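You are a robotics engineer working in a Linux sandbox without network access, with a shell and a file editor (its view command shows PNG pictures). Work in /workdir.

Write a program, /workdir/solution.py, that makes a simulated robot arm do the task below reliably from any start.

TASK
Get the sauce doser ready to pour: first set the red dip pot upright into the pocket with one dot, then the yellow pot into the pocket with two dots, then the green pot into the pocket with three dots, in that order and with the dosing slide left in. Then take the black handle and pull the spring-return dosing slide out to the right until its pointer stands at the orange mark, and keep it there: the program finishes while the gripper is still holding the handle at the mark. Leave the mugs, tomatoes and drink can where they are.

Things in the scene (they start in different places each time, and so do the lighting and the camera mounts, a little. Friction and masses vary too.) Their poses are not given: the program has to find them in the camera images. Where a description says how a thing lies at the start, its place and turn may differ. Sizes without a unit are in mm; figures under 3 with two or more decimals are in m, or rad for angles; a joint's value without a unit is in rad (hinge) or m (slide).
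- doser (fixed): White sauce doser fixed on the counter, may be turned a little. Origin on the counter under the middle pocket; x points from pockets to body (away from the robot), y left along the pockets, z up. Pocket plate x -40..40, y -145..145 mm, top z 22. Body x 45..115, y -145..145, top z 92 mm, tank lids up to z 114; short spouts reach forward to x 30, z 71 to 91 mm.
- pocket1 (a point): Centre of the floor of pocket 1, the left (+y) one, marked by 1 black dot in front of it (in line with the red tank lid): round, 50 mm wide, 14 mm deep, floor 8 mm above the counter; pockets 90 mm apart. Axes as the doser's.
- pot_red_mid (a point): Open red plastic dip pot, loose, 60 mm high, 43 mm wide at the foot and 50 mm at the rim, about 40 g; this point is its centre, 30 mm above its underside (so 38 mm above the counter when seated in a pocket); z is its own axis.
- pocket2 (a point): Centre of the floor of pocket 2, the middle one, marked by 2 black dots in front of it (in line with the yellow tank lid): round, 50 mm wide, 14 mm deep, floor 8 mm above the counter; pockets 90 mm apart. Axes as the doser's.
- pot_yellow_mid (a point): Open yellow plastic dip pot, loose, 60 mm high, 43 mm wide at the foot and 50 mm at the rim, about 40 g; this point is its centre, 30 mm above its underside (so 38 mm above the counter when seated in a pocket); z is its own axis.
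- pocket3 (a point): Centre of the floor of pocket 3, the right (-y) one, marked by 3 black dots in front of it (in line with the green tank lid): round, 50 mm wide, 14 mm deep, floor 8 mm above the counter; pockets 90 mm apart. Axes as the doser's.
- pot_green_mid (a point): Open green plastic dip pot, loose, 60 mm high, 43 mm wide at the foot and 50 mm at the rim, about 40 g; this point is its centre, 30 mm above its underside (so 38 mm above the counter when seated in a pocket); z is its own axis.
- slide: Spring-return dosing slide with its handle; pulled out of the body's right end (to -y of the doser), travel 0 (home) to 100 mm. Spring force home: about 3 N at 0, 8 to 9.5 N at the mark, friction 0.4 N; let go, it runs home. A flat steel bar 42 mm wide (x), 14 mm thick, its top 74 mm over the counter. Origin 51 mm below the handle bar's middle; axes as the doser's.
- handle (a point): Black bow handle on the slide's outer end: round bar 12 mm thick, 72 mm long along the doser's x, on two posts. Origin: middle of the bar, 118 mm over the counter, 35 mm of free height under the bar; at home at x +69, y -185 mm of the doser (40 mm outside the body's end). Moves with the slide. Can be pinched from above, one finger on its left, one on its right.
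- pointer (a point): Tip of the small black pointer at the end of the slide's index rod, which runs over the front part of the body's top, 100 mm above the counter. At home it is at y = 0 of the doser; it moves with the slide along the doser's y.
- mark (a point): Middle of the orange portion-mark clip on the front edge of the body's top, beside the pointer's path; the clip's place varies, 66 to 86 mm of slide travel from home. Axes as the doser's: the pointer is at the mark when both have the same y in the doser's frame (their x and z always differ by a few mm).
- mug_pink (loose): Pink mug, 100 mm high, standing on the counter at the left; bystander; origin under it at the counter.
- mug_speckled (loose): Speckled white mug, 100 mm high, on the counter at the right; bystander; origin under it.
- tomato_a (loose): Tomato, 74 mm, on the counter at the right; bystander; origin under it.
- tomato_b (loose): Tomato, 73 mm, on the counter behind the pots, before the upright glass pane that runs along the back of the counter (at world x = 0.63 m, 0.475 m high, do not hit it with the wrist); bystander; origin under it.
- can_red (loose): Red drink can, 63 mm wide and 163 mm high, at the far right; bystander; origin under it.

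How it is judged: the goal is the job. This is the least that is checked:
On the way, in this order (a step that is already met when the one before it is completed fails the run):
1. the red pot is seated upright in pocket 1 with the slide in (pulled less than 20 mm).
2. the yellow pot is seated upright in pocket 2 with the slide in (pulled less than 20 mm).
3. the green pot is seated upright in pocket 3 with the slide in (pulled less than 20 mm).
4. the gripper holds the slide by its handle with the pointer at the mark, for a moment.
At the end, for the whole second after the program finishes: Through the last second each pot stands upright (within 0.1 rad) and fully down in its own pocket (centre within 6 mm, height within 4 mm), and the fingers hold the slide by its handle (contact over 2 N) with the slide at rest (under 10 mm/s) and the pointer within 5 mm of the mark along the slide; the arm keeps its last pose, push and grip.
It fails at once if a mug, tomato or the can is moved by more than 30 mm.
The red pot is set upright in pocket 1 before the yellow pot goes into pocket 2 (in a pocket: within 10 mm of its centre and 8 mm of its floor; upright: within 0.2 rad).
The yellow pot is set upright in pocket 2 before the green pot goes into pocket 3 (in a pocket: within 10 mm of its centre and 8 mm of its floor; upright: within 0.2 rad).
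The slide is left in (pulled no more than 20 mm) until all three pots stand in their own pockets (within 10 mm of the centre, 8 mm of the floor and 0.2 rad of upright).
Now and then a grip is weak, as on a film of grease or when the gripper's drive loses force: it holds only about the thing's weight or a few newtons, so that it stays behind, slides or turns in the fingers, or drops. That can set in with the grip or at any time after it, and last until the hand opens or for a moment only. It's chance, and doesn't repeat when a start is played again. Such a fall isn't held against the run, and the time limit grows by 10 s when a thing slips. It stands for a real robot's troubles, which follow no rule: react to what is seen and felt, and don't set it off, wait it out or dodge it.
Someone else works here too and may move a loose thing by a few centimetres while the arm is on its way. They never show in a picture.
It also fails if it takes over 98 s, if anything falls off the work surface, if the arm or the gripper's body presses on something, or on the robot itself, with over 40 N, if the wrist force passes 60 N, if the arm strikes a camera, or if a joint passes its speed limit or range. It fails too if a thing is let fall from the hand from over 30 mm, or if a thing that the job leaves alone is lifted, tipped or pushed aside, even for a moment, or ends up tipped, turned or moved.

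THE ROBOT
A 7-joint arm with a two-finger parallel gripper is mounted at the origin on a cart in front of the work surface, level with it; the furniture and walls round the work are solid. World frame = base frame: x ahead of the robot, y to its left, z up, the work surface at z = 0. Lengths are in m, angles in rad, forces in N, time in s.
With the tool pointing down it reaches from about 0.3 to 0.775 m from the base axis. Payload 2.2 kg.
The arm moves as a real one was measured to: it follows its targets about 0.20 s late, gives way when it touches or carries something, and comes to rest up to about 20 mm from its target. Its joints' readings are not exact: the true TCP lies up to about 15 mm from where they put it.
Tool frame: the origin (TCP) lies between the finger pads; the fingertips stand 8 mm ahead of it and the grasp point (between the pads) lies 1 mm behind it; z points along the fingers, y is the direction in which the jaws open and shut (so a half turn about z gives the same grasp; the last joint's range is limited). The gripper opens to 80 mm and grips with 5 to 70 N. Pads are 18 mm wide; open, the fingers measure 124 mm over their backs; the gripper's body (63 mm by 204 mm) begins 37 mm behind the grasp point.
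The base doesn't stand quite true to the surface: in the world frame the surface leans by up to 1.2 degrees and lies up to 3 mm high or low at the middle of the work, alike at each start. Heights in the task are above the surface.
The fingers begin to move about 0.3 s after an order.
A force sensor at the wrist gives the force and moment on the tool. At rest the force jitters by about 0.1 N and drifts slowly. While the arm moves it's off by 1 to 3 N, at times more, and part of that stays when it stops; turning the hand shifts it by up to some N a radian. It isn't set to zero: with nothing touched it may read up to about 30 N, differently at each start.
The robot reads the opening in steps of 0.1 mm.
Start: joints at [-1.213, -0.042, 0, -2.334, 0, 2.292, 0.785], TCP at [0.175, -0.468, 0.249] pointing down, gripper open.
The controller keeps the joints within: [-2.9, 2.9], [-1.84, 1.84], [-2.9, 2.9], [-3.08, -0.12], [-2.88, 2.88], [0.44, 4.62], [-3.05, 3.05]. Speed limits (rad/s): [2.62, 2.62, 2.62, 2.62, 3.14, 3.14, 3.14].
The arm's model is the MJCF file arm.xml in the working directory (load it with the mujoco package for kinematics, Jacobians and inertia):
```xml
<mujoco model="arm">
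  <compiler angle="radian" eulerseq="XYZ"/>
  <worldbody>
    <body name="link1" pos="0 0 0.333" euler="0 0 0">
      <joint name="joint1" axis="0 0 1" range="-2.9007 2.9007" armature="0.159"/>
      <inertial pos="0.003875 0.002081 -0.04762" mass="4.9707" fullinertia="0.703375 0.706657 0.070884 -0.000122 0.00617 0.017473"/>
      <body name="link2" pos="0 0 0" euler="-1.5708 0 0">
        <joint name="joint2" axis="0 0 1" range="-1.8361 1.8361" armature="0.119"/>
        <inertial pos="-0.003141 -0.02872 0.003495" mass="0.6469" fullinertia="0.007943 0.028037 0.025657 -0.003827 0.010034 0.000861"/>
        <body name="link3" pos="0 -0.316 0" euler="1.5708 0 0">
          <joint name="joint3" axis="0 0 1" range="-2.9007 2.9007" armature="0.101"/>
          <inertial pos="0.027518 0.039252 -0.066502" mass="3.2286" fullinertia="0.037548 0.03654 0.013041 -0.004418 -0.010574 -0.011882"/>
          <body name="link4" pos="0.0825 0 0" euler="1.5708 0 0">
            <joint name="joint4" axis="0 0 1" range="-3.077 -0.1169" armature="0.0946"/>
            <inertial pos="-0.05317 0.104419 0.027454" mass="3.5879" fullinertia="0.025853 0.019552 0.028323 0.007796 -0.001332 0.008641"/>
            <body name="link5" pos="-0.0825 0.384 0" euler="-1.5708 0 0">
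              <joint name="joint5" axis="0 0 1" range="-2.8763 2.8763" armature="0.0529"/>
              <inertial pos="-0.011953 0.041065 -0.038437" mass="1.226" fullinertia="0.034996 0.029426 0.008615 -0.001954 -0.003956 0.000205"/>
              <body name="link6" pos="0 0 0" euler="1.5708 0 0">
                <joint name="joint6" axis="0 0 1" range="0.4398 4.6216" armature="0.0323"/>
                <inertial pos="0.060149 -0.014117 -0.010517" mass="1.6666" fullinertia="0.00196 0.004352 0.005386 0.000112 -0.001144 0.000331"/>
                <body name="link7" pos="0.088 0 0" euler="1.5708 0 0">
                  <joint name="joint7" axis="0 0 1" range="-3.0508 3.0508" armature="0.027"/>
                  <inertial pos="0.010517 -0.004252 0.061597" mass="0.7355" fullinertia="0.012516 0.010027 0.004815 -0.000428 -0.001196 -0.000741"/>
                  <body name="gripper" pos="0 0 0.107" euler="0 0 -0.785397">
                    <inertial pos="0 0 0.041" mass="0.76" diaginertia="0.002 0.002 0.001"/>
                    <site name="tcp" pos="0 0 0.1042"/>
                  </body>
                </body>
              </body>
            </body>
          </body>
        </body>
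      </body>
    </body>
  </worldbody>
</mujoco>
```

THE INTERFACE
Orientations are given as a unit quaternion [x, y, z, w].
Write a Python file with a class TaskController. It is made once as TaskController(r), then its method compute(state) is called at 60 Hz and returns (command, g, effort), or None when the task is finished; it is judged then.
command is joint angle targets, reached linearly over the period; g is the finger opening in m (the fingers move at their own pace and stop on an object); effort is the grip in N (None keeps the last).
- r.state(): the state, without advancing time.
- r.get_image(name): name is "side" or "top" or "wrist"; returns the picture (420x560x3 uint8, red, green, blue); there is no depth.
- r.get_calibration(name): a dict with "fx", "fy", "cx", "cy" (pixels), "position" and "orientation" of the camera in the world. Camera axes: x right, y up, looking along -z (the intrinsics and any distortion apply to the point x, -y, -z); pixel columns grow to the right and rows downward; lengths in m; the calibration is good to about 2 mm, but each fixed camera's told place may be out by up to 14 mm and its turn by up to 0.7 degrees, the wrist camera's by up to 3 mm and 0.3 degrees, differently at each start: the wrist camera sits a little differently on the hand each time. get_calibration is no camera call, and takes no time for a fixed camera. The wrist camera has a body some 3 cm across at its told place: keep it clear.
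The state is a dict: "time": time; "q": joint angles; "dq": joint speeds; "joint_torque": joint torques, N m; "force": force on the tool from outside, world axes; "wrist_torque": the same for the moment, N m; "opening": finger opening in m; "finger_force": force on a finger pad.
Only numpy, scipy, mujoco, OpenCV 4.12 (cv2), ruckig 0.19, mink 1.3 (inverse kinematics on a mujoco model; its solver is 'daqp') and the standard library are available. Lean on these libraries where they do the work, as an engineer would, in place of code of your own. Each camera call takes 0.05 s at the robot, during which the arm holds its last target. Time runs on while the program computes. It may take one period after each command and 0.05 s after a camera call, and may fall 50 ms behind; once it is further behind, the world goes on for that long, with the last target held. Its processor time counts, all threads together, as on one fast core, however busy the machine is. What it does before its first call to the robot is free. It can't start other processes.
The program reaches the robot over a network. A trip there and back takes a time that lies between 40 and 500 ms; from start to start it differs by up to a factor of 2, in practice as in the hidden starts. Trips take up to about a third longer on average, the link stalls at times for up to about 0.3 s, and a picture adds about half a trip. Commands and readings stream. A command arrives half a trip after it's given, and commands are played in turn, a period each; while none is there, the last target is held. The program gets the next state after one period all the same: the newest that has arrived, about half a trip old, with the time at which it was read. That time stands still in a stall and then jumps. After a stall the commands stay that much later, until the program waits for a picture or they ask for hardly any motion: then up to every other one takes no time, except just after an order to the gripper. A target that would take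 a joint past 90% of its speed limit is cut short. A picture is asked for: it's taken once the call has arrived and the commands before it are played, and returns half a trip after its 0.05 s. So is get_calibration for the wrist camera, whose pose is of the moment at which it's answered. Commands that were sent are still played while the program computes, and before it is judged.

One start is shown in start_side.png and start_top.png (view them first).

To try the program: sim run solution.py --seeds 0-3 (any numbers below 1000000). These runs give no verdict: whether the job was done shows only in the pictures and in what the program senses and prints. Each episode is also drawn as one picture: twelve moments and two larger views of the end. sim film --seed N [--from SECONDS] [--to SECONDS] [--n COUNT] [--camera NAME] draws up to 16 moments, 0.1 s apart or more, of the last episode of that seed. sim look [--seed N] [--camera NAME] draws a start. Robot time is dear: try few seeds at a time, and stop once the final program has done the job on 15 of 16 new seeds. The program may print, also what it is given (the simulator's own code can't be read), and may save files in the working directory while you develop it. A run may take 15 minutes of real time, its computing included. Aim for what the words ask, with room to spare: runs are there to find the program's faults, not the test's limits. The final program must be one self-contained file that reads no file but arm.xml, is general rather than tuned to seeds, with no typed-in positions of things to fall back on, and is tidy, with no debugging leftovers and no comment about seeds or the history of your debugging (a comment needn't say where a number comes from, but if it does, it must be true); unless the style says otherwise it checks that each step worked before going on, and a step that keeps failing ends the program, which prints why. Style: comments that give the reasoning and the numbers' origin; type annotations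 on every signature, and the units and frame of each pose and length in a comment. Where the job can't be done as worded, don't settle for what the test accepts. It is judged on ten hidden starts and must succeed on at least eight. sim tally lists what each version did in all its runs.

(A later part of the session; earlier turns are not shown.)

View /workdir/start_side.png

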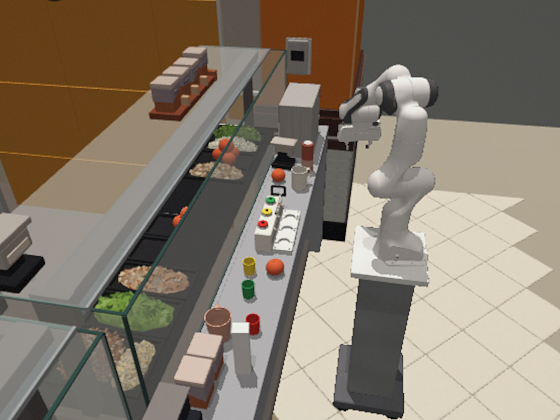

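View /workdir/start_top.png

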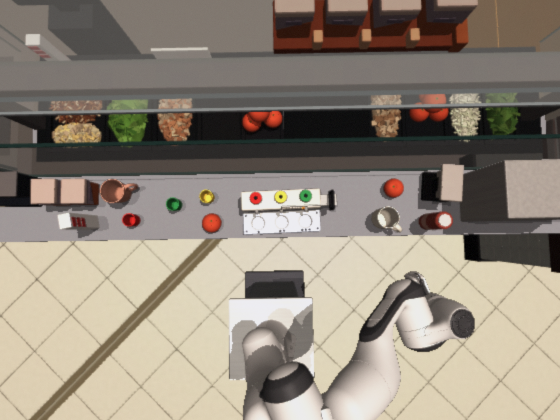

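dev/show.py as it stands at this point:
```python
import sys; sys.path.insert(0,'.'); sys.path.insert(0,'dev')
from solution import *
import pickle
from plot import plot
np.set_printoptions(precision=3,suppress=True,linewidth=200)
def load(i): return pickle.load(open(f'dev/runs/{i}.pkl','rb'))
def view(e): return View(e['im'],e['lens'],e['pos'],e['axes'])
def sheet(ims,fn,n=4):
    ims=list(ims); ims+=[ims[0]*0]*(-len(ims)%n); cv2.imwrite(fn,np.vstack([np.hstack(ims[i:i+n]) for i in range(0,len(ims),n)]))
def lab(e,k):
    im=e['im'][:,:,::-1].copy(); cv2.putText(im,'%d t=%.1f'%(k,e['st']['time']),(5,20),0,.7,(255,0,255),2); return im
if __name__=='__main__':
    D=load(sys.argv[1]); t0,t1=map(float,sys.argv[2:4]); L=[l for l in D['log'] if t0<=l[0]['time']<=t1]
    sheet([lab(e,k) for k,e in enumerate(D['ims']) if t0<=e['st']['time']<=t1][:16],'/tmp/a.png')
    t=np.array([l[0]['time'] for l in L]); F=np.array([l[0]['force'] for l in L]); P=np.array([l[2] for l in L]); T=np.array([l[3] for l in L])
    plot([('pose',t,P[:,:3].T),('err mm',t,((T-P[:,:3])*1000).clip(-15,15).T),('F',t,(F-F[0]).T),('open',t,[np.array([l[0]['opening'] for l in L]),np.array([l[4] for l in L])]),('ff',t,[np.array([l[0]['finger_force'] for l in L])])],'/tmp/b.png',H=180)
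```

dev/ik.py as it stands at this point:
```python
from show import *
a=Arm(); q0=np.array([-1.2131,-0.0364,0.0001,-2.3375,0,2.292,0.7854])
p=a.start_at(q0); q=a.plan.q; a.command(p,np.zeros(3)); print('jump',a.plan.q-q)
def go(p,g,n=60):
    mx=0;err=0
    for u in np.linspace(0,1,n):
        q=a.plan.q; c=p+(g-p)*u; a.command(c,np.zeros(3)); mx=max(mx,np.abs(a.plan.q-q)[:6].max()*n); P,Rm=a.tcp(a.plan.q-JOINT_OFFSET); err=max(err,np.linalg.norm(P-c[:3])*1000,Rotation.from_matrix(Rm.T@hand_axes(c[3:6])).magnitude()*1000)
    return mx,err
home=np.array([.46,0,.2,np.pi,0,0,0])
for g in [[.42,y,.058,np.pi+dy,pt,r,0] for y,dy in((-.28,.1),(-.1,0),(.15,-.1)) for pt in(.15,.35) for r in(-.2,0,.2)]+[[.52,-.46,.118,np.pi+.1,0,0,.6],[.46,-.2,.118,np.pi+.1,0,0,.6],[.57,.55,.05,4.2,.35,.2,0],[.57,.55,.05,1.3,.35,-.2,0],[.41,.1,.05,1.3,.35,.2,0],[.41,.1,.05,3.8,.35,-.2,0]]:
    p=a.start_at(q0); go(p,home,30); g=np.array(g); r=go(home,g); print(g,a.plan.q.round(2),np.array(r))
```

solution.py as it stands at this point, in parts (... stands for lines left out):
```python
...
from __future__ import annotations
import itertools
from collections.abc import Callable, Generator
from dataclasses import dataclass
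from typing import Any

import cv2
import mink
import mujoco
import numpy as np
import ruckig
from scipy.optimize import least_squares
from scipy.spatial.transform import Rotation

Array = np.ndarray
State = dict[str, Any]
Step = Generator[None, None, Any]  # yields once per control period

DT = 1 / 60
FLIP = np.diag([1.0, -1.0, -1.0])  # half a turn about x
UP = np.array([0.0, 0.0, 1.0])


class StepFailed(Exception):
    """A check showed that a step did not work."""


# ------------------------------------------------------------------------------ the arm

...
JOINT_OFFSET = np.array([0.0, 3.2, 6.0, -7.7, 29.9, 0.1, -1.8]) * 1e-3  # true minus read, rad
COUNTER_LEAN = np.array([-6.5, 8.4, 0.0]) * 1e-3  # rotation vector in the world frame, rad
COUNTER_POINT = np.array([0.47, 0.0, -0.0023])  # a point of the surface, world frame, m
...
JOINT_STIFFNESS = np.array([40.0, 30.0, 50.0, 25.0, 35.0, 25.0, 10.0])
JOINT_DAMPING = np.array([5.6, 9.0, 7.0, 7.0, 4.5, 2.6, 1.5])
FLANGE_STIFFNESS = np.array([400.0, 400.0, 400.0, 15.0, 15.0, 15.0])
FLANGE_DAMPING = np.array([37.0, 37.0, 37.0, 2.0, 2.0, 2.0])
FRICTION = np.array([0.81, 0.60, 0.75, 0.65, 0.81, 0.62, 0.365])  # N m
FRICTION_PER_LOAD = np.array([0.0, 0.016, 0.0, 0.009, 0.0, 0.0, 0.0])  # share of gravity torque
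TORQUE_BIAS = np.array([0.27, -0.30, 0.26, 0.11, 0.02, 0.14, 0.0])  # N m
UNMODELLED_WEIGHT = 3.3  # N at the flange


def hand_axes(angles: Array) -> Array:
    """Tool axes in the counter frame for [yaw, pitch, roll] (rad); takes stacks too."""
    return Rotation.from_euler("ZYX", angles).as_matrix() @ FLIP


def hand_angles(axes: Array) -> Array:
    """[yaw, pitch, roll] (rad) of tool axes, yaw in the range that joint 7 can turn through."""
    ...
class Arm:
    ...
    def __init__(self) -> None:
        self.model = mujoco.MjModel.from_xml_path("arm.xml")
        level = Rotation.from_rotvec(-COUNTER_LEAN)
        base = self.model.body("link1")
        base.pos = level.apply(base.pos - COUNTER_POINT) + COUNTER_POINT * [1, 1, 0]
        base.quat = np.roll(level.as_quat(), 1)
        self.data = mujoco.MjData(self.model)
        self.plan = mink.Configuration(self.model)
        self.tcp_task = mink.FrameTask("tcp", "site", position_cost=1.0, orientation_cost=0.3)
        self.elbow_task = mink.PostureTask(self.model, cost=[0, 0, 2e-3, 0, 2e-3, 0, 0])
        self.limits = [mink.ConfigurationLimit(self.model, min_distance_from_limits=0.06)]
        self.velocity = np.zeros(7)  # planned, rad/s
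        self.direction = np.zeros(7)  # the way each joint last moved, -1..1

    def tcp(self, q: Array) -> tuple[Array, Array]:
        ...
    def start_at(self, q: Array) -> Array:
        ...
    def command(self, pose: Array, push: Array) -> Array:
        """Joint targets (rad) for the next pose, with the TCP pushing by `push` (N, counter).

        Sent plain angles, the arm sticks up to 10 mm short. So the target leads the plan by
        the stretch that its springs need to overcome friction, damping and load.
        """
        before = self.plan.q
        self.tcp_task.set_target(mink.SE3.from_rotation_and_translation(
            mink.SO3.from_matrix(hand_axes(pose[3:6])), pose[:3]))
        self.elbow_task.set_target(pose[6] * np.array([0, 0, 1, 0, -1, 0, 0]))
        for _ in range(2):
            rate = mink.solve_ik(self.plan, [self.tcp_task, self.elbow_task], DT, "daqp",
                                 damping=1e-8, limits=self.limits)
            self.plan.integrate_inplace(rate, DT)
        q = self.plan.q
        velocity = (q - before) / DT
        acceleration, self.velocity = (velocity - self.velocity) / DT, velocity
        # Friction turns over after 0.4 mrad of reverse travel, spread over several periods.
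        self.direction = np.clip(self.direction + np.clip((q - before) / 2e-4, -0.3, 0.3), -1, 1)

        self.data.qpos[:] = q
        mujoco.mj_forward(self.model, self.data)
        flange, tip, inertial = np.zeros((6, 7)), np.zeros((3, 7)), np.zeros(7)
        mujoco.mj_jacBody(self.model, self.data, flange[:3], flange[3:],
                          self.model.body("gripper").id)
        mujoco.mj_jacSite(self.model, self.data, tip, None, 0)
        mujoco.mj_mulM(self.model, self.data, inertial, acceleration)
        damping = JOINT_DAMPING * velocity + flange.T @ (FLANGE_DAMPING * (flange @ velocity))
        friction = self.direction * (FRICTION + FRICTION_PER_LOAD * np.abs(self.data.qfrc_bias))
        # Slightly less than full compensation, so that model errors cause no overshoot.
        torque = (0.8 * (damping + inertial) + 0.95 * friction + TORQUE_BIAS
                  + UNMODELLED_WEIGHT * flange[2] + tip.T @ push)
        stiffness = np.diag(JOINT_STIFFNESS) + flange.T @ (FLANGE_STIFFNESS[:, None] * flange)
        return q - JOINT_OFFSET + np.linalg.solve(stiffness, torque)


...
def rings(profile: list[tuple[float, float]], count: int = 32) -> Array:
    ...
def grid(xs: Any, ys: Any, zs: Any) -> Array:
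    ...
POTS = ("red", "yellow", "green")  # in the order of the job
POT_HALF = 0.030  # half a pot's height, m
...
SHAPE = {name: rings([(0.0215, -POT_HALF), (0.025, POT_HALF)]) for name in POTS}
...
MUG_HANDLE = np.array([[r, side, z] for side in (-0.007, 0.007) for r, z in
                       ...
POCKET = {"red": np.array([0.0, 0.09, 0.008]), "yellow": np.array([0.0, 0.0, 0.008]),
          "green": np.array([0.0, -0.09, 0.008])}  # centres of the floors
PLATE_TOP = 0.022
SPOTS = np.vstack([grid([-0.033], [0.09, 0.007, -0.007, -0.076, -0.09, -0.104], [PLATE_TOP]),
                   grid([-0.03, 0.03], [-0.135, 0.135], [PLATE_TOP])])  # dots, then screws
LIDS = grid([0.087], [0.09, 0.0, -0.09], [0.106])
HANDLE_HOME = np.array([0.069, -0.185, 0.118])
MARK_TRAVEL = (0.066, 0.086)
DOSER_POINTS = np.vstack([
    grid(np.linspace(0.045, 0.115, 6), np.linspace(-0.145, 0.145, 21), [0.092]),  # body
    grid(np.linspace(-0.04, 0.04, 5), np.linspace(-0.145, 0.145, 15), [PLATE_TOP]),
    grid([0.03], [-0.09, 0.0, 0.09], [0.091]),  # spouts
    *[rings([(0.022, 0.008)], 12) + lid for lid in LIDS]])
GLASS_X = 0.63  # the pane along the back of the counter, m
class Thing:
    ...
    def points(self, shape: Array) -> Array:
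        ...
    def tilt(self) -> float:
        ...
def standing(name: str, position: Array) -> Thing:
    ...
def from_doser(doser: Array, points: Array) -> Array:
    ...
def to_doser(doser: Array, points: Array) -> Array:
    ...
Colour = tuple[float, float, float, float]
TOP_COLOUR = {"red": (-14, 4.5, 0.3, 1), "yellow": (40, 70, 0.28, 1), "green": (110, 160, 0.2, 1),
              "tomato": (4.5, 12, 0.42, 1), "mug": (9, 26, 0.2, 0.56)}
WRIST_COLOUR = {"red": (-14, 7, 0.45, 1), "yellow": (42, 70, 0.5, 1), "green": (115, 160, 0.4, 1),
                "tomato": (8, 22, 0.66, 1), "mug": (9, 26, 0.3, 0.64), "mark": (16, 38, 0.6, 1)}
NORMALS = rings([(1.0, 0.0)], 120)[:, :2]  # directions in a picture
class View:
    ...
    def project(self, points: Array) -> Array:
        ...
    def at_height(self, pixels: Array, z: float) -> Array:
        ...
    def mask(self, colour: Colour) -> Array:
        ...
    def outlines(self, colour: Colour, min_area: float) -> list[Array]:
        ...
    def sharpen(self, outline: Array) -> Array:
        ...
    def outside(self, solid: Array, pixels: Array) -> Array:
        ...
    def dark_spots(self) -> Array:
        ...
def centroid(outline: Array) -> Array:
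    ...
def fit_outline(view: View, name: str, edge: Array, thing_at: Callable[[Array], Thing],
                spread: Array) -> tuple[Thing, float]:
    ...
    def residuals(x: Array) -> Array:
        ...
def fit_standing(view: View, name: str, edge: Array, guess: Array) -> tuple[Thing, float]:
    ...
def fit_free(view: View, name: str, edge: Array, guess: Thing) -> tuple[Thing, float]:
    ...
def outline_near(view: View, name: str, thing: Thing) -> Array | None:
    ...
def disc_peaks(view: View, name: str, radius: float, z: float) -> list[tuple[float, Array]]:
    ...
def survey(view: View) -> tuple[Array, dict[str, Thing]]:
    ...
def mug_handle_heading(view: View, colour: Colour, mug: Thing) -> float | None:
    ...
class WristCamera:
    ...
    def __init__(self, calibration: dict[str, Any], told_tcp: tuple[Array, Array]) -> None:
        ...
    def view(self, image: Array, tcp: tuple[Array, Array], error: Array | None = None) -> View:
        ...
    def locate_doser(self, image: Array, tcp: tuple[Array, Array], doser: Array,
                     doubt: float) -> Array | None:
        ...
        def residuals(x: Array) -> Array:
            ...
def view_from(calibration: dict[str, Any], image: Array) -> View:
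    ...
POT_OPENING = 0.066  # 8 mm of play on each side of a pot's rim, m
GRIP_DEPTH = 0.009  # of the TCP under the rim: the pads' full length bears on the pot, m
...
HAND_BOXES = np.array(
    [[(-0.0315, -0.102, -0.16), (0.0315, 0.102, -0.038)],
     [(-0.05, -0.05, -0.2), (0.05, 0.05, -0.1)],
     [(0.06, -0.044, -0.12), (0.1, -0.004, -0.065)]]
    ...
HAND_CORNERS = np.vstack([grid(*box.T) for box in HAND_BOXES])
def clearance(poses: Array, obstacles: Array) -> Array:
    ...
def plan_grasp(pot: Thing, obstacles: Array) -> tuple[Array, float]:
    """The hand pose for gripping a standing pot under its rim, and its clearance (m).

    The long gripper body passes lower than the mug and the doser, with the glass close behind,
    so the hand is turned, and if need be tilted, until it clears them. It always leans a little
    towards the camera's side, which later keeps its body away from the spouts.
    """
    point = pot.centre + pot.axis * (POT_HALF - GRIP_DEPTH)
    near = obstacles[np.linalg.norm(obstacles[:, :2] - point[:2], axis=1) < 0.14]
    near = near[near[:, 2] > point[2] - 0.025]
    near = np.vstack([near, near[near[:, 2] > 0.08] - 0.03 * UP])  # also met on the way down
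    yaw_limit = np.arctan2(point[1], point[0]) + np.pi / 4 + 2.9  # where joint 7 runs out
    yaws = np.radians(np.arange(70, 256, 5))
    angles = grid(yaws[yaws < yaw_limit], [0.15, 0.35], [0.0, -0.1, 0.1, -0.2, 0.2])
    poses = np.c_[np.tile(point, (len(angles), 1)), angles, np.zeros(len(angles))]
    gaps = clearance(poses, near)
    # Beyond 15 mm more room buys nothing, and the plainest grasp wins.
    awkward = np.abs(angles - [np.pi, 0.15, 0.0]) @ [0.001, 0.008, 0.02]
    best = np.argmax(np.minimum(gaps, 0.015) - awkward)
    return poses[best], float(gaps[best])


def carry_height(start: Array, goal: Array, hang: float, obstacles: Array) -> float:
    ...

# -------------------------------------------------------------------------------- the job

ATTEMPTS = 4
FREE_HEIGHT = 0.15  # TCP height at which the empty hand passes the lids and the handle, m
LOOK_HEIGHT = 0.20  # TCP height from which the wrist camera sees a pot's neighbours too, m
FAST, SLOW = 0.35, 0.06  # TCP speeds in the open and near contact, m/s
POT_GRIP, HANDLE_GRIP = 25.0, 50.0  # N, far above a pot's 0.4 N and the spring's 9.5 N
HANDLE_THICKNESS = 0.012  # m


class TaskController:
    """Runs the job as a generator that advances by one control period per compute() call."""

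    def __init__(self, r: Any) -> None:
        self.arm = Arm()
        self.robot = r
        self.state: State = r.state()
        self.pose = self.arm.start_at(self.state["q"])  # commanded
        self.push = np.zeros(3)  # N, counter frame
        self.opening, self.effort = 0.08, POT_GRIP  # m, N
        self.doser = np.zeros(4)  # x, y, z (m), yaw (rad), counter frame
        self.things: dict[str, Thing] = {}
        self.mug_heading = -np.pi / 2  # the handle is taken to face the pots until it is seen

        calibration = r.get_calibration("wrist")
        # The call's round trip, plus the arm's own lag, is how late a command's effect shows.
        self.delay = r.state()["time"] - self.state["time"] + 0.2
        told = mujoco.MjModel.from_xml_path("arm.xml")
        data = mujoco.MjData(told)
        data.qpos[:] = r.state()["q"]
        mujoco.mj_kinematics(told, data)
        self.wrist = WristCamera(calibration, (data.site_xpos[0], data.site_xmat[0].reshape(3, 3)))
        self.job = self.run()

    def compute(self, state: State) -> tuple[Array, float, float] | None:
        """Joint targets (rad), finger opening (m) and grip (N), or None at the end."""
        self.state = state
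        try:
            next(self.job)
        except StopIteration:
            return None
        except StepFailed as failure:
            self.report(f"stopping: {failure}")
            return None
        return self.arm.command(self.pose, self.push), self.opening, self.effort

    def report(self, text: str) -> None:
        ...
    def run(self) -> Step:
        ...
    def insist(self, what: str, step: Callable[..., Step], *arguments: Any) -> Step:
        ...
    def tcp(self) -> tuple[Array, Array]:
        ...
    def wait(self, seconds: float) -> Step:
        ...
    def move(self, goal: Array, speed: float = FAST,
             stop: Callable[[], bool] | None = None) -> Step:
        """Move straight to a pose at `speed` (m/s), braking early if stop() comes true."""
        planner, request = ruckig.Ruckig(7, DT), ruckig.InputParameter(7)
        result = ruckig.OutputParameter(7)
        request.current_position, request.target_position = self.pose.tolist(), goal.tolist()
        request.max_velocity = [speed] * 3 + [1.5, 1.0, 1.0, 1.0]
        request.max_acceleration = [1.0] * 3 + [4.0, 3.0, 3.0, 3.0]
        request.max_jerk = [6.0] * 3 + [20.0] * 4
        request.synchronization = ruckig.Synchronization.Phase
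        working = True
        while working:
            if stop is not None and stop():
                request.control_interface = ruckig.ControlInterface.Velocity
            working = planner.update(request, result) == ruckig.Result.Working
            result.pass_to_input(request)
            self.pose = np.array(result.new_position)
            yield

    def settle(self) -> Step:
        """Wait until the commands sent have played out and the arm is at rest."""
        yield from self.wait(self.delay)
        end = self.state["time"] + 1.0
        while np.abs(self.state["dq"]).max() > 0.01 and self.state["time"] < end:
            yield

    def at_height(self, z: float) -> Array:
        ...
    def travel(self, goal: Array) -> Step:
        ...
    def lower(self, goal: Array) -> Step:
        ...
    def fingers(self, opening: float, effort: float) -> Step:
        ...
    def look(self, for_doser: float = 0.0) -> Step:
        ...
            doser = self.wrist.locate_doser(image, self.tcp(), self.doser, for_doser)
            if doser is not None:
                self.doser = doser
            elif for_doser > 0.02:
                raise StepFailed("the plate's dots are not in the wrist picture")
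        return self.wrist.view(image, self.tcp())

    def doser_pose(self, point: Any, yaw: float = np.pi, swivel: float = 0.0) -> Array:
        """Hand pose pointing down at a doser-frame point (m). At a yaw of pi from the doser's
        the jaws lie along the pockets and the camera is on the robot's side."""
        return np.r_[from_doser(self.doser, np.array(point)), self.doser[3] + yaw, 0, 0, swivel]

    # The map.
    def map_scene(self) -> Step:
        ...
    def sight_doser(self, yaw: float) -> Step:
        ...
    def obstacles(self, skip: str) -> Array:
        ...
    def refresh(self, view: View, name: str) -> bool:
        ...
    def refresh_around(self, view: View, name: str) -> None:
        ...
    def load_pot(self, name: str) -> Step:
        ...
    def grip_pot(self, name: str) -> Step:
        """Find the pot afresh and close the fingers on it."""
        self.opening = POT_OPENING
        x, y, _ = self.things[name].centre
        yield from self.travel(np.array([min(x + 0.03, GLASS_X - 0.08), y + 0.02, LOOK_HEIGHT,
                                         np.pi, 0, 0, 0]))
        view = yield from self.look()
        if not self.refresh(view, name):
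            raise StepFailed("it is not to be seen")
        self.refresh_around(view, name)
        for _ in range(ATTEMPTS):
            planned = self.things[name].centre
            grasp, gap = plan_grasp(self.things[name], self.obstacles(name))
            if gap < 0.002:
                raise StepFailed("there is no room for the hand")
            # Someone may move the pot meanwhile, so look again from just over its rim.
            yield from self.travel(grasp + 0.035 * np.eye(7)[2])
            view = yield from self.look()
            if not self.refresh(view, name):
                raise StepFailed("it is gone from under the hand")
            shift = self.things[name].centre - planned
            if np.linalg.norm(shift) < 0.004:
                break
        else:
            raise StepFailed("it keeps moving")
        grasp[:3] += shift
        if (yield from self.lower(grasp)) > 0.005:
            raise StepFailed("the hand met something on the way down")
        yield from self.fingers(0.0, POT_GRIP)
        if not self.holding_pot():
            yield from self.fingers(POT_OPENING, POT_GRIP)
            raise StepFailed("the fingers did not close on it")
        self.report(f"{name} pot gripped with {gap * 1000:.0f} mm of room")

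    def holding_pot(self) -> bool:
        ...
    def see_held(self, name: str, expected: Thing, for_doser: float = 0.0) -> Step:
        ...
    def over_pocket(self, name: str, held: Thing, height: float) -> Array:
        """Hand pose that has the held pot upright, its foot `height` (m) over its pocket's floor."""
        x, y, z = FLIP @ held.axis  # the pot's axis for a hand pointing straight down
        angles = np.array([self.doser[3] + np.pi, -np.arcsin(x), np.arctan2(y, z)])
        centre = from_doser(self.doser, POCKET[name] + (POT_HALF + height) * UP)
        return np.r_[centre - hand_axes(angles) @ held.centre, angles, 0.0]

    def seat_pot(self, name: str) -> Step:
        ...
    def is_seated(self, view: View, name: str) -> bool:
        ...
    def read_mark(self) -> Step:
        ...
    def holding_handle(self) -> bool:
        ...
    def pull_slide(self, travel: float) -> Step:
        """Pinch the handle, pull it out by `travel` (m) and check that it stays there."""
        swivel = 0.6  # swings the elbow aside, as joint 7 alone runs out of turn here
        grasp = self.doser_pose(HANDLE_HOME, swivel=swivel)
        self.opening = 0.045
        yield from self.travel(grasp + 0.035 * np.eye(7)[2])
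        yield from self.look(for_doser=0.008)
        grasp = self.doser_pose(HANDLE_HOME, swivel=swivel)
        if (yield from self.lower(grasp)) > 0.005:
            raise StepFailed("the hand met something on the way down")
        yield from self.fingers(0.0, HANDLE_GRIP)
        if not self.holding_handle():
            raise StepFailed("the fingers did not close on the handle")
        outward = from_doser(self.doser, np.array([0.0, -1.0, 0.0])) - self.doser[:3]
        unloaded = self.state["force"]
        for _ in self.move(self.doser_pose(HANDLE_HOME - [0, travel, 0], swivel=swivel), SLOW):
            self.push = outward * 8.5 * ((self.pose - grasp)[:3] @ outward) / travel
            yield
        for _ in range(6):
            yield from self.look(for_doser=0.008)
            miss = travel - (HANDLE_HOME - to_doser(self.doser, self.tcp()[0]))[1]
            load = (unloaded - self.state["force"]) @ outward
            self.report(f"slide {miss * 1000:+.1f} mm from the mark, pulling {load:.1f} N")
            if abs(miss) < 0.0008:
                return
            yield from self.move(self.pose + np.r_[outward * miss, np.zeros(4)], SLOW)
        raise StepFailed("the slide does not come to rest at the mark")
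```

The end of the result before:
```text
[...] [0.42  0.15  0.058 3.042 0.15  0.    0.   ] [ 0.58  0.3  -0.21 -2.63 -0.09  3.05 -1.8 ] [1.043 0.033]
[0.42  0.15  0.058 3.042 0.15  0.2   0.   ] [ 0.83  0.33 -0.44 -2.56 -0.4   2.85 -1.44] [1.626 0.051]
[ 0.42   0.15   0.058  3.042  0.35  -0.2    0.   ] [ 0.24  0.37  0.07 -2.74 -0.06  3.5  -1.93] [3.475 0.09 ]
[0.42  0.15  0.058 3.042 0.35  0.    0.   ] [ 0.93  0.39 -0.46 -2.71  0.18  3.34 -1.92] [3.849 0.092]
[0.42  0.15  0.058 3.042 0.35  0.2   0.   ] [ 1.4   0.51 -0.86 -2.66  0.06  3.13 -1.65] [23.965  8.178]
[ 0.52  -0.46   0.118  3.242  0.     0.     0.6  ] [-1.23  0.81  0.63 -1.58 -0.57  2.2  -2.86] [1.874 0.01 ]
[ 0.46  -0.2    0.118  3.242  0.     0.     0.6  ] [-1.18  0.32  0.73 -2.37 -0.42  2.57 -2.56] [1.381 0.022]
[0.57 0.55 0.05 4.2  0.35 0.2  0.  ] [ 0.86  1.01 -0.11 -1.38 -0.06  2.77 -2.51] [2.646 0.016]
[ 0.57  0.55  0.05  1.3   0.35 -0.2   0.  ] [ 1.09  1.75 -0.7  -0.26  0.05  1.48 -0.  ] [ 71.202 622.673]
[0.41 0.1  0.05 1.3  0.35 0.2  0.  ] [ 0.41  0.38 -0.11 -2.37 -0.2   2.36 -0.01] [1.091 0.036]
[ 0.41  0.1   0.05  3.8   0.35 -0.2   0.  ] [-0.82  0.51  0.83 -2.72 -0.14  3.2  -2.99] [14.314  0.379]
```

```bash
cd /workdir; sed -i 's/damping=1e-8, limits/damping=4e-5, limits/' solution.py
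cat > dev/ik.py <<'E'
from show import *
import solution as S
class Fake(TaskController):
    def __init__(s): s.arm=Arm()
c=Fake(); a=c.arm; q0=np.array([-1.2131,-0.0364,0.0001,-2.3375,0,2.292,0.7854])
LIM=np.array([2.62]*4+[3.14]*3)
def go(g,v=FAST):
    mx=0;err=0
    for _ in itertools.chain(c.move(np.array(g,float),v),range(15)):
        q=a.plan.q; a.command(c.pose,np.zeros(3)); mx=max(mx,(np.abs(a.plan.q-q)*60/LIM).max()); P,Rm=a.tcp(a.plan.q-JOINT_OFFSET); err=max(err,np.linalg.norm(P-c.pose[:3])*1000,Rotation.from_matrix(Rm.T@hand_axes(c.pose[3:6])).magnitude()*1000)
    return np.array([mx,err,np.abs(a.velocity).max()])
if __name__=='__main__':
  rng=np.random.default_rng(0); rows=[]
  for k in range(150):
    c.pose=a.start_at(q0); go([.46,0,.22,np.pi,0,0,0])
    x,y=rng.uniform(.42,.57),rng.uniform(.1,.54); yaw=np.pi+rng.uniform(-1,1); yaw=min(yaw,np.arctan2(y,x)+3.68); pt=rng.choice([.15,.35]); ro=rng.choice([0,-.2,.2,.1,-.1]); X,Y,dy=rng.uniform(.43,.48),rng.uniform(-.28,min(.15,y-.1)),rng.uniform(-.1,.1)
    R=[go([x,y,.2,np.pi,0,0,0]),go([x,y,.15,yaw,pt,ro,0]),go([x,y,.05,yaw,pt,ro,0]),go([x,y,.13,yaw,pt,ro,0]),go([X,Y,.13,np.pi+dy,pt,ro,0]),go([X,Y,.058,np.pi+dy,pt,ro,0],.15)]; q=a.plan.q
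    R+=[go([X,Y,.15,np.pi+dy,pt,ro,0]),go([x,y,.2,np.pi,0,0,0])]; R=np.array(R)
    rows.append((R[:,0].max(),R.argmax(0),R.max(0),np.array([x,y,yaw,pt,ro,X,Y]),q))
  for r in sorted(rows,key=lambda r:-r[0])[:12]+sorted(rows,key=lambda r:-r[2][1])[:6]+sorted(rows,key=lambda r:-r[2][2])[:4]: print(*r[1:])
E
python dev/ik.py
```

```text
[1 1 6] [4.301 1.232 0.757] [ 0.434  0.207  3.75   0.35  -0.1    0.449  0.035] [-0.117  0.358  0.144 -2.716 -0.092  3.418 -2.228]
[4 4 6] [3.696 2.387 0.185] [ 0.488  0.364  2.198  0.15  -0.2    0.43  -0.073] [-0.817  0.331  0.595 -2.636  0.278  2.989 -2.922]
[1 7 7] [3.536 0.86  0.084] [ 0.461  0.265  4.023  0.35  -0.2    0.452 -0.152] [-1.286  0.53   0.794 -2.572 -0.088  3.102 -2.991]
[4 4 0] [3.412 1.558 0.006] [ 0.431  0.47   2.978  0.15  -0.2    0.437 -0.231] [-1.157  0.453  0.58  -2.413 -0.009  2.798 -2.991]
[1 7 6] [3.136 0.965 0.23 ] [ 0.48   0.189  4.017  0.35   0.     0.43  -0.161] [-0.915  0.391  0.448 -2.673 -0.146  3.315 -2.828]
[7 7 6] [2.913 0.643 0.114] [ 0.462  0.422  3.278  0.35  -0.1    0.452 -0.105] [-0.815  0.409  0.471 -2.659 -0.152  3.317 -2.587]
[7 7 4] [2.887 0.471 0.152] [ 0.482  0.423  3.564  0.35  -0.1    0.436  0.033] [-0.292  0.353  0.27  -2.75  -0.175  3.42  -2.337]
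[7 7 1] [2.886 0.874 0.034] [ 0.449  0.354  3.346  0.35  -0.1    0.434 -0.065] [-0.768  0.38   0.475 -2.734 -0.216  3.36  -2.552]
[7 7 6] [2.805 0.469 0.067] [ 0.545  0.446  2.62   0.35  -0.1    0.433 -0.135] [-0.951  0.403  0.515 -2.688 -0.175  3.32  -2.626]
[7 7 1] [2.644 0.871 0.01 ] [ 0.491  0.502  3.673  0.35  -0.1    0.436 -0.248] [-1.228  0.485  0.614 -2.521 -0.003  3.157 -2.988]
[7 7 7] [2.551 0.827 0.178] [ 0.453  0.224  3.995  0.35   0.2    0.449 -0.033] [ 0.538  0.414 -0.456 -2.71   0.245  3.409 -2.458]
[7 7 5] [2.448 0.289 0.022] [ 0.523  0.386  3.518  0.35  -0.2    0.437  0.03 ] [-0.557  0.399  0.459 -2.743 -0.266  3.419 -2.285]
[4 4 6] [3.696 2.387 0.185] [ 0.488  0.364  2.198  0.15  -0.2    0.43  -0.073] [-0.817  0.331  0.595 -2.636  0.278  2.989 -2.922]
[4 6 6] [2.285 2.316 0.393] [ 0.535  0.351  2.329  0.15  -0.2    0.434 -0.075] [-0.808  0.336  0.582 -2.627  0.273  2.996 -2.885]
[4 4 0] [3.412 1.558 0.006] [ 0.431  0.47   2.978  0.15  -0.2    0.437 -0.231] [-1.157  0.453  0.58  -2.413 -0.009  2.798 -2.991]
[1 1 6] [4.301 1.232 0.757] [ 0.434  0.207  3.75   0.35  -0.1    0.449  0.035] [-0.117  0.358  0.144 -2.716 -0.092  3.418 -2.228]
[1 7 6] [3.136 0.965 0.23 ] [ 0.48   0.189  4.017  0.35   0.     0.43  -0.161] [-0.915  0.391  0.448 -2.673 -0.146  3.315 -2.828]
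[7 7 1] [2.886 0.874 0.034] [ 0.449  0.354  3.346  0.35  -0.1    0.434 -0.065] [-0.768  0.38   0.475 -2.734 -0.216  3.36  -2.552]
[5 5 6] [1.113 0.209 2.633] [0.534 0.37  2.79  0.35  0.1   0.454 0.15 ] [ 0.99   0.451 -0.557 -2.608  0.091  3.261 -1.977]
[6 5 6] [1.258 0.23  1.458] [0.503 0.361 3.838 0.35  0.    0.45  0.111] [ 0.692  0.391 -0.357 -2.663  0.133  3.337 -2.02 ]
[6 6 6] [1.904 0.337 0.9  ] [0.557 0.464 3.852 0.35  0.    0.445 0.06 ] [ 0.391  0.355 -0.193 -2.717  0.111  3.396 -2.203]
[1 1 6] [4.301 1.232 0.757] [ 0.434  0.207  3.75   0.35  -0.1    0.449  0.035] [-0.117  0.358  0.144 -2.716 -0.092  3.418 -2.228]
```

```bash
cd /workdir; python - <<'E'
s=open('solution.py').read()
a=s.index("        self.plan = mink.Configuration"); b=s.index("        velocity = (q - before) / DT")
s=s[:a]+'''        self.solver = mink.Configuration(self.model)
        self.tcp_task = mink.FrameTask("tcp", "site", position_cost=1.0, orientation_cost=0.3)
        self.posture_task = mink.PostureTask(self.model, cost=[0, 0, 1e-3, 0, 1e-3, 0, 2e-3])
        self.limits = [mink.ConfigurationLimit(self.model, min_distance_from_limits=0.08)]
        self.planned = np.zeros(7)  # true joint angles last commanded, rad
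        self.velocity = np.zeros(7)  # planned, rad/s
        self.direction = np.zeros(7)  # the way each joint last moved, -1..1

    def tcp(self, q: Array) -> tuple[Array, Array]:
        """TCP position (m) and tool axes in the counter frame for joint readings q (rad)."""
        self.data.qpos[:] = q + JOINT_OFFSET
        mujoco.mj_kinematics(self.model, self.data)
        return self.data.site_xpos[0].copy(), self.data.site_xmat[0].reshape(3, 3).copy()

    def start_at(self, q: Array) -> Array:
        """Start planning from joint readings q (rad); returns the hand's pose."""
        self.planned = q + JOINT_OFFSET
        position, axes = self.tcp(q)
        return np.r_[position, hand_angles(axes)]

    def solve_line(self, q: Array, start: Array, goal: Array) -> Array | None:
        """True joint angles (rad) at even steps along the straight line between two hand poses,
        beginning at q; None if the arm cannot follow it.

        Close to the base, pointing down, joints 1, 3, 5 and 7 are all nearly vertical and the
        arm is close to singular. So each step moves the joints as little as it can, and only
        a gentle pull keeps joints 3 and 5 near zero and joint 7 away from its ends.
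        """
        length = np.linalg.norm((goal - start) * [1, 1, 1, 0.2, 0.3, 0.3])  # m, turns included
        count = int(length / 0.015) + 3
        path = [q]
        self.solver.update(q)
        for pose in np.linspace(start, goal, count + 1)[1:]:
            self.tcp_task.set_target(mink.SE3.from_rotation_and_translation(
                mink.SO3.from_matrix(hand_axes(pose[3:])), pose[:3]))
            self.posture_task.set_target(np.r_[np.zeros(6), np.clip(path[-1][6], -2.4, 2.4)])
            self.posture_task.gain = POSTURE_PULL * length / count
            for tasks in ([self.tcp_task, self.posture_task], [self.tcp_task]):
                self.solver.integrate_inplace(mink.solve_ik(
                    self.solver, tasks, 1.0, "daqp", damping=2e-6, limits=self.limits), 1.0)
            if np.abs(self.tcp_task.compute_error(self.solver)).max() > 0.002:
                return None
            path.append(self.solver.q)
        return np.array(path)

    def command(self, q: Array, push: Array) -> Array:
        """Joint targets (rad) for true angles q, with the TCP pushing by `push` (N, counter).

        Sent plain angles, the arm sticks up to 10 mm short. So the target leads the plan by
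        the stretch that its springs need to overcome friction, damping and load.
        """
        before, self.planned = self.planned, q
'''+s[b:]
s=s.replace("UNMODELLED_WEIGHT = 3.3  # N at the flange\n","UNMODELLED_WEIGHT = 3.3  # N at the flange\nPOSTURE_PULL = 15.0  # per m of hand travel\nJOINT_SPEED = 0.6 * np.array([2.62] * 4 + [3.14] * 3)  # rad/s, 60 % of the limits\n")
a=s.index("        planner, request = ruckig"); b=s.index("    def settle(")
s=s[:a]+'''        if np.abs(goal - self.pose).max() < 1e-4:
            return
        start, path = self.pose, self.arm.solve_line(self.joints, self.pose, goal)
        if path is None:
            raise StepFailed("the arm cannot reach there")
        shares = np.linspace(0, 1, len(path))
        joints = CubicSpline(shares, path, bc_type="natural")
        # Time the share of the way gone, so that neither the TCP nor any joint is too fast.
        distance = np.linalg.norm((goal - start)[:3])
        joint_time = (np.abs(joints(shares, 1)) / JOINT_SPEED).max()  # s, all the way at full speed
        request, result = ruckig.InputParameter(1), ruckig.OutputParameter(1)
        request.current_position, request.target_position = [0.0], [1.0]
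        request.max_velocity = [1 / max(distance / speed, joint_time)]
        request.max_acceleration = [1 / max(distance / TCP_ACCELERATION, 0.35 * joint_time)]
        request.max_jerk = [7 * request.max_acceleration[0]]
        timer, working = ruckig.Ruckig(1, DT), True
        while working:
            if stop is not None and stop():
                request.control_interface = ruckig.ControlInterface.Velocity
            working = timer.update(request, result) == ruckig.Result.Working
            result.pass_to_input(request)
            share = min(result.new_position[0], 1.0)
            self.pose, self.joints = start + share * (goal - start), joints(share)
            yield

'''+s[b:]
s=s.replace("from scipy.optimize","from scipy.interpolate import CubicSpline\nfrom scipy.optimize")
s=s.replace("POT_GRIP, HANDLE_GRIP =","TCP_ACCELERATION = 1.2  # m/s^2\nPOT_GRIP, HANDLE_GRIP =")
s=s.replace("  # commanded\n","  # commanded\n        self.joints = self.arm.planned  # true angles for that pose, rad\n")
s=s.replace("self.arm.command(self.pose, self.push)","self.arm.command(self.joints, self.push)")
s=s.replace(", angles, np.zeros(len(angles))]",", angles]").replace("0.035 * np.eye(7)[2]","0.035 * RISE").replace("UP = np.array([0.0, 0.0, 1.0])\n","UP = np.array([0.0, 0.0, 1.0])\nRISE = np.r_[UP, 0, 0, 0]  # the same as a change of hand pose\n")
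s=s.replace(", swivel: float = 0.0","").replace("self.doser[3] + yaw, 0, 0, swivel]","self.doser[3] + yaw, 0, 0]").replace(", swivel=swivel","").replace("np.pi, 0, 0, 0]))","np.pi, 0, 0]))").replace("held.centre, angles, 0.0]","held.centre, angles]").replace("np.zeros(4)], SLOW","np.zeros(3)], SLOW")
s=s.replace("        swivel = 0.6  # swings the elbow aside, as joint 7 alone runs out of turn here\n","").replace("[:, 3:6]","[:, 3:]")
open('solution.py','w').write(s)
E
cat > dev/ik.py <<'E'
from show import *
import solution as S, time
class Fake(TaskController):
    def __init__(s): s.arm=Arm()
c=Fake(); a=c.arm; q0=np.array([-1.2131,-0.0364,0.0001,-2.3375,0,2.292,0.7854])
LIM=np.array([2.62]*4+[3.14]*3)
def go(g,v=FAST):
    Q=[c.joints]*2;err=0
    for _ in c.move(np.array(g,float),v):
        Q.append(c.joints); P,Rm=a.tcp(c.joints-JOINT_OFFSET); err=max(err,np.linalg.norm(P-c.pose[:3])*1000,Rotation.from_matrix(Rm.T@hand_axes(c.pose[3:6])).magnitude()*1000)
    Q=np.array(Q+Q[-1:]); return np.array([len(Q)/60,err,np.abs(np.diff(Q,2,axis=0)).max()*3600,np.abs(Q[:,4]).max(),np.abs(Q[:,2]).max()])
def reset(): c.pose=a.start_at(q0); c.joints=a.planned
if __name__=='__main__':
 for S.POSTURE_PULL in (4,8,15):
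  rng=np.random.default_rng(0); rows=[]
  for k in range(60):
   reset(); go([.46,0,.22,np.pi,0,0]); 
   for j in range(3):
    x,y=rng.uniform(.42,.57),rng.uniform(.1,.54); yaw=np.pi+rng.uniform(-1,1); yaw=min(yaw,np.arctan2(y,x)+3.68); pt=rng.choice([.15,.35]); ro=rng.choice([0,-.2,.2,.1,-.1]); X,Y,dy=rng.uniform(.43,.48),rng.uniform(-.28,min(.15,y-.1)),rng.uniform(-.1,.1)
    try:
      R=[go([x,y,.2,np.pi,0,0]),go([x,y,.15,yaw,pt,ro]),go([x,y,.05,yaw,pt,ro]),go([x,y,.13,yaw,pt,ro]),go([X,Y,.13,np.pi+dy,pt,ro]),go([X,Y,.058,np.pi+dy,pt,ro],.15)]; q=c.joints
      R+=[go([X,Y,.15,np.pi+dy,pt,ro])]; R=np.array(R)
      rows.append((R[:,0].sum(),R.argmax(0),R.max(0),np.array([x,y,yaw,pt,ro,X,Y]),q))
    except StepFailed: print('FAIL',np.array([x,y,yaw,pt,ro,X,Y]),c.pose,c.joints)
  print(S.POSTURE_PULL,np.mean([r[0] for r in rows]),np.array([r[2] for r in rows]).max(0))
  for r in sorted(rows,key=lambda r:-r[0])[:3]+sorted(rows,key=lambda r:-r[2][3])[:2]: print('%.1f'%r[0],*r[1:])
  for Y,dy in((-.2,.1),(-.2,-.1),(0.05,.1)):
    reset(); go([.44,Y,.22,np.pi/2,0,0]); go([.44,Y,.22,np.pi+dy,0,0]); print(go([.51,Y-.185,.15,np.pi+dy,0,0]),go([.51,Y-.185,.118,np.pi+dy,0,0]),go([.51,Y-.27,.118,np.pi+dy,0,0],.06),c.joints)
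 t=time.time(); a.solve_line(c.joints,c.pose,c.pose+[0,.5,0,0,0,0]); print(time.time()-t)
E
python dev/ik.py
```

```text
FAIL [ 0.467  0.314  3.921  0.15  -0.1    0.448 -0.034] [ 0.467  0.314  0.15   3.921  0.15  -0.1  ] [-2.055 -0.323  2.641 -2.233  0.534  2.578 -2.971]
FAIL [ 0.488  0.45   2.603  0.35   0.     0.45  -0.195] [0.488 0.45  0.13  2.603 0.35  0.   ] [-1.32  -1.222  1.892 -1.751  0.98   2.17  -1.502]
FAIL [ 0.535  0.351  2.329  0.15  -0.2    0.434 -0.075] [ 0.434 -0.075  0.058  3.127  0.15  -0.2  ] [-0.846  0.344  0.608 -2.63   0.209  2.999 -2.837]
FAIL [0.538 0.345 2.586 0.35  0.2   0.431 0.027] [0.431 0.027 0.13  3.185 0.35  0.2  ] [ 0.768  0.06  -0.806 -2.692 -1.199  2.994 -1.224]
FAIL [ 0.431  0.108  3.302  0.15   0.     0.479 -0.249] [0.431 0.108 0.15  3.302 0.15  0.   ] [-1.465  0.022  1.699 -2.673 -0.114  2.809 -2.179]
FAIL [ 0.479  0.202  3.639  0.15   0.1    0.466 -0.248] [0.479 0.202 0.13  3.639 0.15  0.1  ] [-1.816 -0.358  2.294 -2.412  0.441  2.76  -2.719]
FAIL [ 0.455  0.386  2.671  0.15  -0.1    0.444  0.01 ] [ 0.444  0.01   0.13   3.155  0.15  -0.1  ] [-1.952 -0.146  2.045 -2.64   0.65   2.791 -2.875]
FAIL [ 0.514  0.494  2.482  0.35   0.     0.436 -0.247] [0.514 0.494 0.13  2.482 0.35  0.   ] [-1.431 -1.441  1.755 -1.453  1.114  1.923 -1.337]
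FAIL [ 0.45   0.347  3.336  0.35  -0.1    0.453  0.077] [ 0.45   0.347  0.13   3.336  0.35  -0.1  ] [-1.631 -0.471  2.406 -2.309  0.905  2.923 -2.549]
FAIL [ 0.459  0.209  3.687  0.15   0.1    0.472 -0.227] [0.459 0.209 0.13  3.687 0.15  0.1  ] [-1.776 -0.307  2.284 -2.471  0.386  2.793 -2.702]
FAIL [ 0.475  0.137  3.458  0.35   0.1    0.449 -0.213] [0.475 0.137 0.13  3.458 0.35  0.1  ] [-2.314 -0.198  2.601 -2.625 -0.16   3.136 -2.182]
FAIL [0.482 0.493 3.861 0.35  0.2   0.449 0.027] [0.449 0.027 0.13  3.183 0.35  0.2  ] [ 0.571  0.096 -0.601 -2.648 -1.125  2.996 -1.285]
FAIL [ 0.434  0.207  3.75   0.35  -0.1    0.449  0.035] [0.434 0.207 0.2   3.142 0.    0.   ] [ 0.468  0.01  -0.023 -2.428 -0.003  2.428 -1.908]
FAIL [ 0.466  0.347  3.732  0.15   0.2    0.432 -0.199] [ 0.432 -0.199  0.13   3.06   0.15   0.2  ] [-2.445 -0.248  2.11  -2.608  0.187  2.918 -2.74 ]
FAIL [ 0.47   0.401  3.323  0.35   0.1    0.453 -0.233] [0.47  0.401 0.13  3.323 0.35  0.1  ] [-1.353 -0.837  2.107 -2.074  0.823  2.623 -2.237]
FAIL [ 0.443  0.25   2.168  0.35  -0.1    0.446  0.082] [ 0.443  0.25   0.13   2.168  0.35  -0.1  ] [-1.205 -0.813  1.898 -2.38   0.798  2.57  -1.282]
4 8.52997967479675 [ 9.667 10.691 31.775  1.874  2.658]
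16.7 [4 1 1 4 6] [9.667 0.161 5.752 0.95  1.166] [ 0.426  0.533  2.292  0.35   0.     0.441 -0.221] [-1.081  0.458  0.441 -2.538 -0.522  3.221 -2.596]
15.0 [4 4 4 0 0] [8.867 0.863 7.963 0.794 0.79 ] [ 0.504  0.477  2.298  0.15  -0.2    0.438 -0.117] [-0.797  0.342  0.501 -2.581  0.343  2.968 -2.938]
14.8 [4 6 1 4 6] [6.25  1.651 5.731 1.055 0.867] [ 0.447  0.271  2.267  0.35   0.1    0.434 -0.11 ] [-0.032  0.369 -0.32  -2.702 -0.49   3.447 -2.231]
8.4 [0 1 3 5 0] [1.683 0.275 7.365 1.874 1.019] [ 0.453  0.224  3.995  0.35   0.2    0.449 -0.033] [-0.037  0.345 -0.162 -2.45  -1.874  3.061 -0.674]
6.4 [0 6 1 5 5] [1.05  0.386 5.321 1.351 0.837] [0.507 0.185 3.194 0.35  0.2   0.434 0.079] [ 0.944  0.445 -0.837 -2.545 -1.351  3.202 -0.77 ]
[ 1.517  0.354 38.888  0.199  0.276] [0.55  0.004 1.794 0.225 0.276] [1.65  0.106 2.393 0.397 0.441] [-1.107  0.747  0.441 -1.597 -0.397  2.253 -2.971]
[1.1   0.028 3.966 0.022 0.03 ] [0.55  0.005 1.836 0.034 0.025] [1.65  0.021 2.295 0.08  0.077] [-0.806  0.692  0.077 -1.609 -0.08   2.296 -2.95 ]
[1.1   0.028 3.009 0.094 0.315] [0.55  0.007 2.23  0.12  0.283] [1.65  0.012 1.71  0.12  0.245] [-0.221  0.358 -0.179 -2.197  0.095  2.542 -2.924]
FAIL [ 0.467  0.314  3.921  0.15  -0.1    0.448 -0.034] [ 0.437  0.03   0.15   3.147  0.35  -0.2  ] [-1.621  0.228  1.564 -2.808 -0.153  3.13  -2.339]
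FAIL [ 0.488  0.45   2.603  0.35   0.     0.45  -0.195] [ 0.433 -0.135  0.15   3.072  0.35  -0.1  ] [-1.886  0.287  1.408 -2.722 -0.468  3.029 -2.37 ]
FAIL [ 0.535  0.351  2.329  0.15  -0.2    0.434 -0.075] [ 0.434 -0.075  0.058  3.127  0.15  -0.2  ] [-0.856  0.346  0.614 -2.631  0.192  3.    -2.825]
FAIL [ 0.455  0.386  2.671  0.15  -0.1    0.444  0.01 ] [ 0.444  0.01   0.13   3.155  0.15  -0.1  ] [-1.875 -0.176  1.977 -2.633  0.716  2.771 -2.921]
FAIL [ 0.514  0.494  2.482  0.35   0.     0.436 -0.247] [0.514 0.494 0.13  2.482 0.35  0.   ] [-1.421 -1.518  1.679 -1.447  1.208  1.862 -1.359]
FAIL [ 0.453  0.224  3.995  0.35   0.2    0.449 -0.033] [0.453 0.224 0.15  3.995 0.35  0.2  ] [-0.041  0.169  0.373 -2.542 -0.896  3.061 -1.978]
FAIL [ 0.45   0.347  3.336  0.35  -0.1    0.453  0.077] [ 0.455 -0.223  0.15   3.227  0.35  -0.2  ] [-1.88   0.589  1.261 -2.466 -0.466  2.733 -2.761]
FAIL [ 0.459  0.209  3.687  0.15   0.1    0.472 -0.227] [ 0.471 -0.234  0.15   3.211  0.35  -0.1  ] [-1.769  0.529  1.166 -2.437 -0.564  2.804 -2.627]
FAIL [ 0.475  0.137  3.458  0.35   0.1    0.449 -0.213] [ 0.452 -0.152  0.15   3.237  0.35  -0.2  ] [-1.862  0.516  1.339 -2.592 -0.465  2.836 -2.644]
FAIL [0.486 0.538 3.858 0.35  0.1   0.44  0.016] [0.44  0.016 0.058 3.193 0.35  0.1  ] [ 0.667  0.416 -0.678 -2.715 -0.524  3.429 -1.785]
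FAIL [ 0.488  0.364  2.198  0.15  -0.2    0.43  -0.073] [ 0.43  -0.073  0.058  3.163  0.15  -0.2  ] [-0.938  0.359  0.67  -2.642  0.063  2.999 -2.762]
FAIL [ 0.434  0.207  3.75   0.35  -0.1    0.449  0.035] [0.434 0.207 0.2   3.142 0.    0.   ] [ 0.4    0.01   0.045 -2.428 -0.004  2.428 -1.907]
FAIL [ 0.466  0.347  3.732  0.15   0.2    0.432 -0.199] [ 0.432 -0.199  0.13   3.06   0.15   0.2  ] [-2.47  -0.237  2.128 -2.609  0.144  2.92  -2.709]
FAIL [ 0.47   0.401  3.323  0.35   0.1    0.453 -0.233] [0.47  0.401 0.13  3.323 0.35  0.1  ] [-1.308 -0.905  2.051 -2.061  0.929  2.57  -2.296]
FAIL [ 0.443  0.25   2.168  0.35  -0.1    0.446  0.082] [ 0.441 -0.221  0.15   3.2    0.35   0.   ] [-1.765  0.311  1.167 -2.594 -0.421  2.974 -2.665]
8 8.495151515151514 [ 9.517 14.88  21.499  1.859  2.722]
16.6 [4 1 1 4 6] [9.517 0.158 5.772 0.954 1.167] [ 0.426  0.533  2.292  0.35   0.     0.441 -0.221] [-1.081  0.458  0.441 -2.538 -0.523  3.221 -2.595]
14.5 [4 6 1 4 6] [5.95  1.568 5.73  1.067 0.849] [ 0.447  0.271  2.267  0.35   0.1    0.434 -0.11 ] [-0.028  0.37  -0.327 -2.701 -0.499  3.448 -2.222]
13.2 [4 6 1 4 6] [4.767 0.723 5.666 0.506 1.159] [ 0.548  0.459  2.413  0.35  -0.1    0.456  0.04 ] [ 0.005  0.367 -0.014 -2.685 -0.328  3.41  -2.004]
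7.9 [0 5 5 5 6] [1.5   0.645 8.894 1.859 0.746] [0.538 0.345 2.586 0.35  0.2   0.431 0.027] [ 0.541  0.369 -0.579 -2.484 -1.859  3.14  -0.48 ]
6.4 [0 5 1 5 5] [1.05  0.221 5.31  1.446 0.723] [0.507 0.185 3.194 0.35  0.2   0.434 0.079] [ 0.825  0.402 -0.723 -2.529 -1.446  3.144 -0.708]
[ 1.483  0.284 35.165  0.199  0.276] [0.55  0.007 1.838 0.233 0.278] [1.65  0.106 2.393 0.397 0.441] [-1.107  0.747  0.441 -1.597 -0.397  2.253 -2.971]
[1.1   0.037 3.97  0.044 0.044] [0.55  0.008 1.824 0.066 0.066] [1.65  0.028 2.303 0.136 0.143] [-0.862  0.696  0.143 -1.608 -0.136  2.293 -2.917]
[1.1   0.036 2.952 0.071 0.276] [0.55  0.011 2.253 0.084 0.225] [1.65  0.012 1.945 0.084 0.18 ] [-0.317  0.354 -0.085 -2.197  0.036  2.544 -2.883]
FAIL [ 0.434  0.207  3.75   0.35  -0.1    0.449  0.035] [0.434 0.207 0.2   3.142 0.    0.   ] [ 0.349  0.01   0.096 -2.428 -0.005  2.428 -1.907]
15 8.822253258845437 [ 9.15  14.879 19.236  1.828  1.97 ]
17.3 [4 4 4 4 6] [8.933 2.335 5.702 0.528 1.66 ] [ 0.488  0.364  2.198  0.15  -0.2    0.43  -0.073] [-0.971  0.368  0.689 -2.643 -0.006  2.999 -2.711]
16.7 [4 6 4 4 6] [7.683 4.09  7.901 0.502 1.712] [ 0.535  0.351  2.329  0.15  -0.2    0.434 -0.075] [-0.876  0.351  0.626 -2.632  0.156  3.002 -2.798]
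16.1 [4 1 1 4 6] [9.1   0.15  5.8   0.968 1.168] [ 0.426  0.533  2.292  0.35   0.     0.441 -0.221] [-1.082  0.458  0.44  -2.537 -0.531  3.221 -2.588]
7.6 [0 5 5 5 5] [1.5   0.289 6.754 1.828 0.534] [0.538 0.345 2.586 0.35  0.2   0.431 0.027] [ 0.413  0.34  -0.454 -2.499 -1.828  3.093 -0.538]
10.3 [0 1 0 2 0] [2.75  0.443 6.893 1.626 1.712] [ 0.475  0.137  3.458  0.35   0.1    0.449 -0.213] [-0.539  0.41   0.    -2.566 -0.384  3.34  -2.471]
[ 1.483  0.288 34.094  0.199  0.276] [0.55  0.012 1.915 0.246 0.294] [1.65  0.106 2.393 0.397 0.441] [-1.107  0.747  0.441 -1.597 -0.397  2.253 -2.971]
[1.1   0.056 3.981 0.082 0.102] [0.55  0.013 1.834 0.118 0.133] [1.65  0.037 2.314 0.213 0.232] [-0.936  0.706  0.232 -1.606 -0.213  2.285 -2.874]
[1.1   0.046 3.311 0.044 0.219] [0.55  0.017 2.27  0.039 0.142] [1.65  0.014 2.203 0.037 0.091] [-0.439  0.353  0.034 -2.197 -0.037  2.544 -2.832]
0.015599250793457031
```

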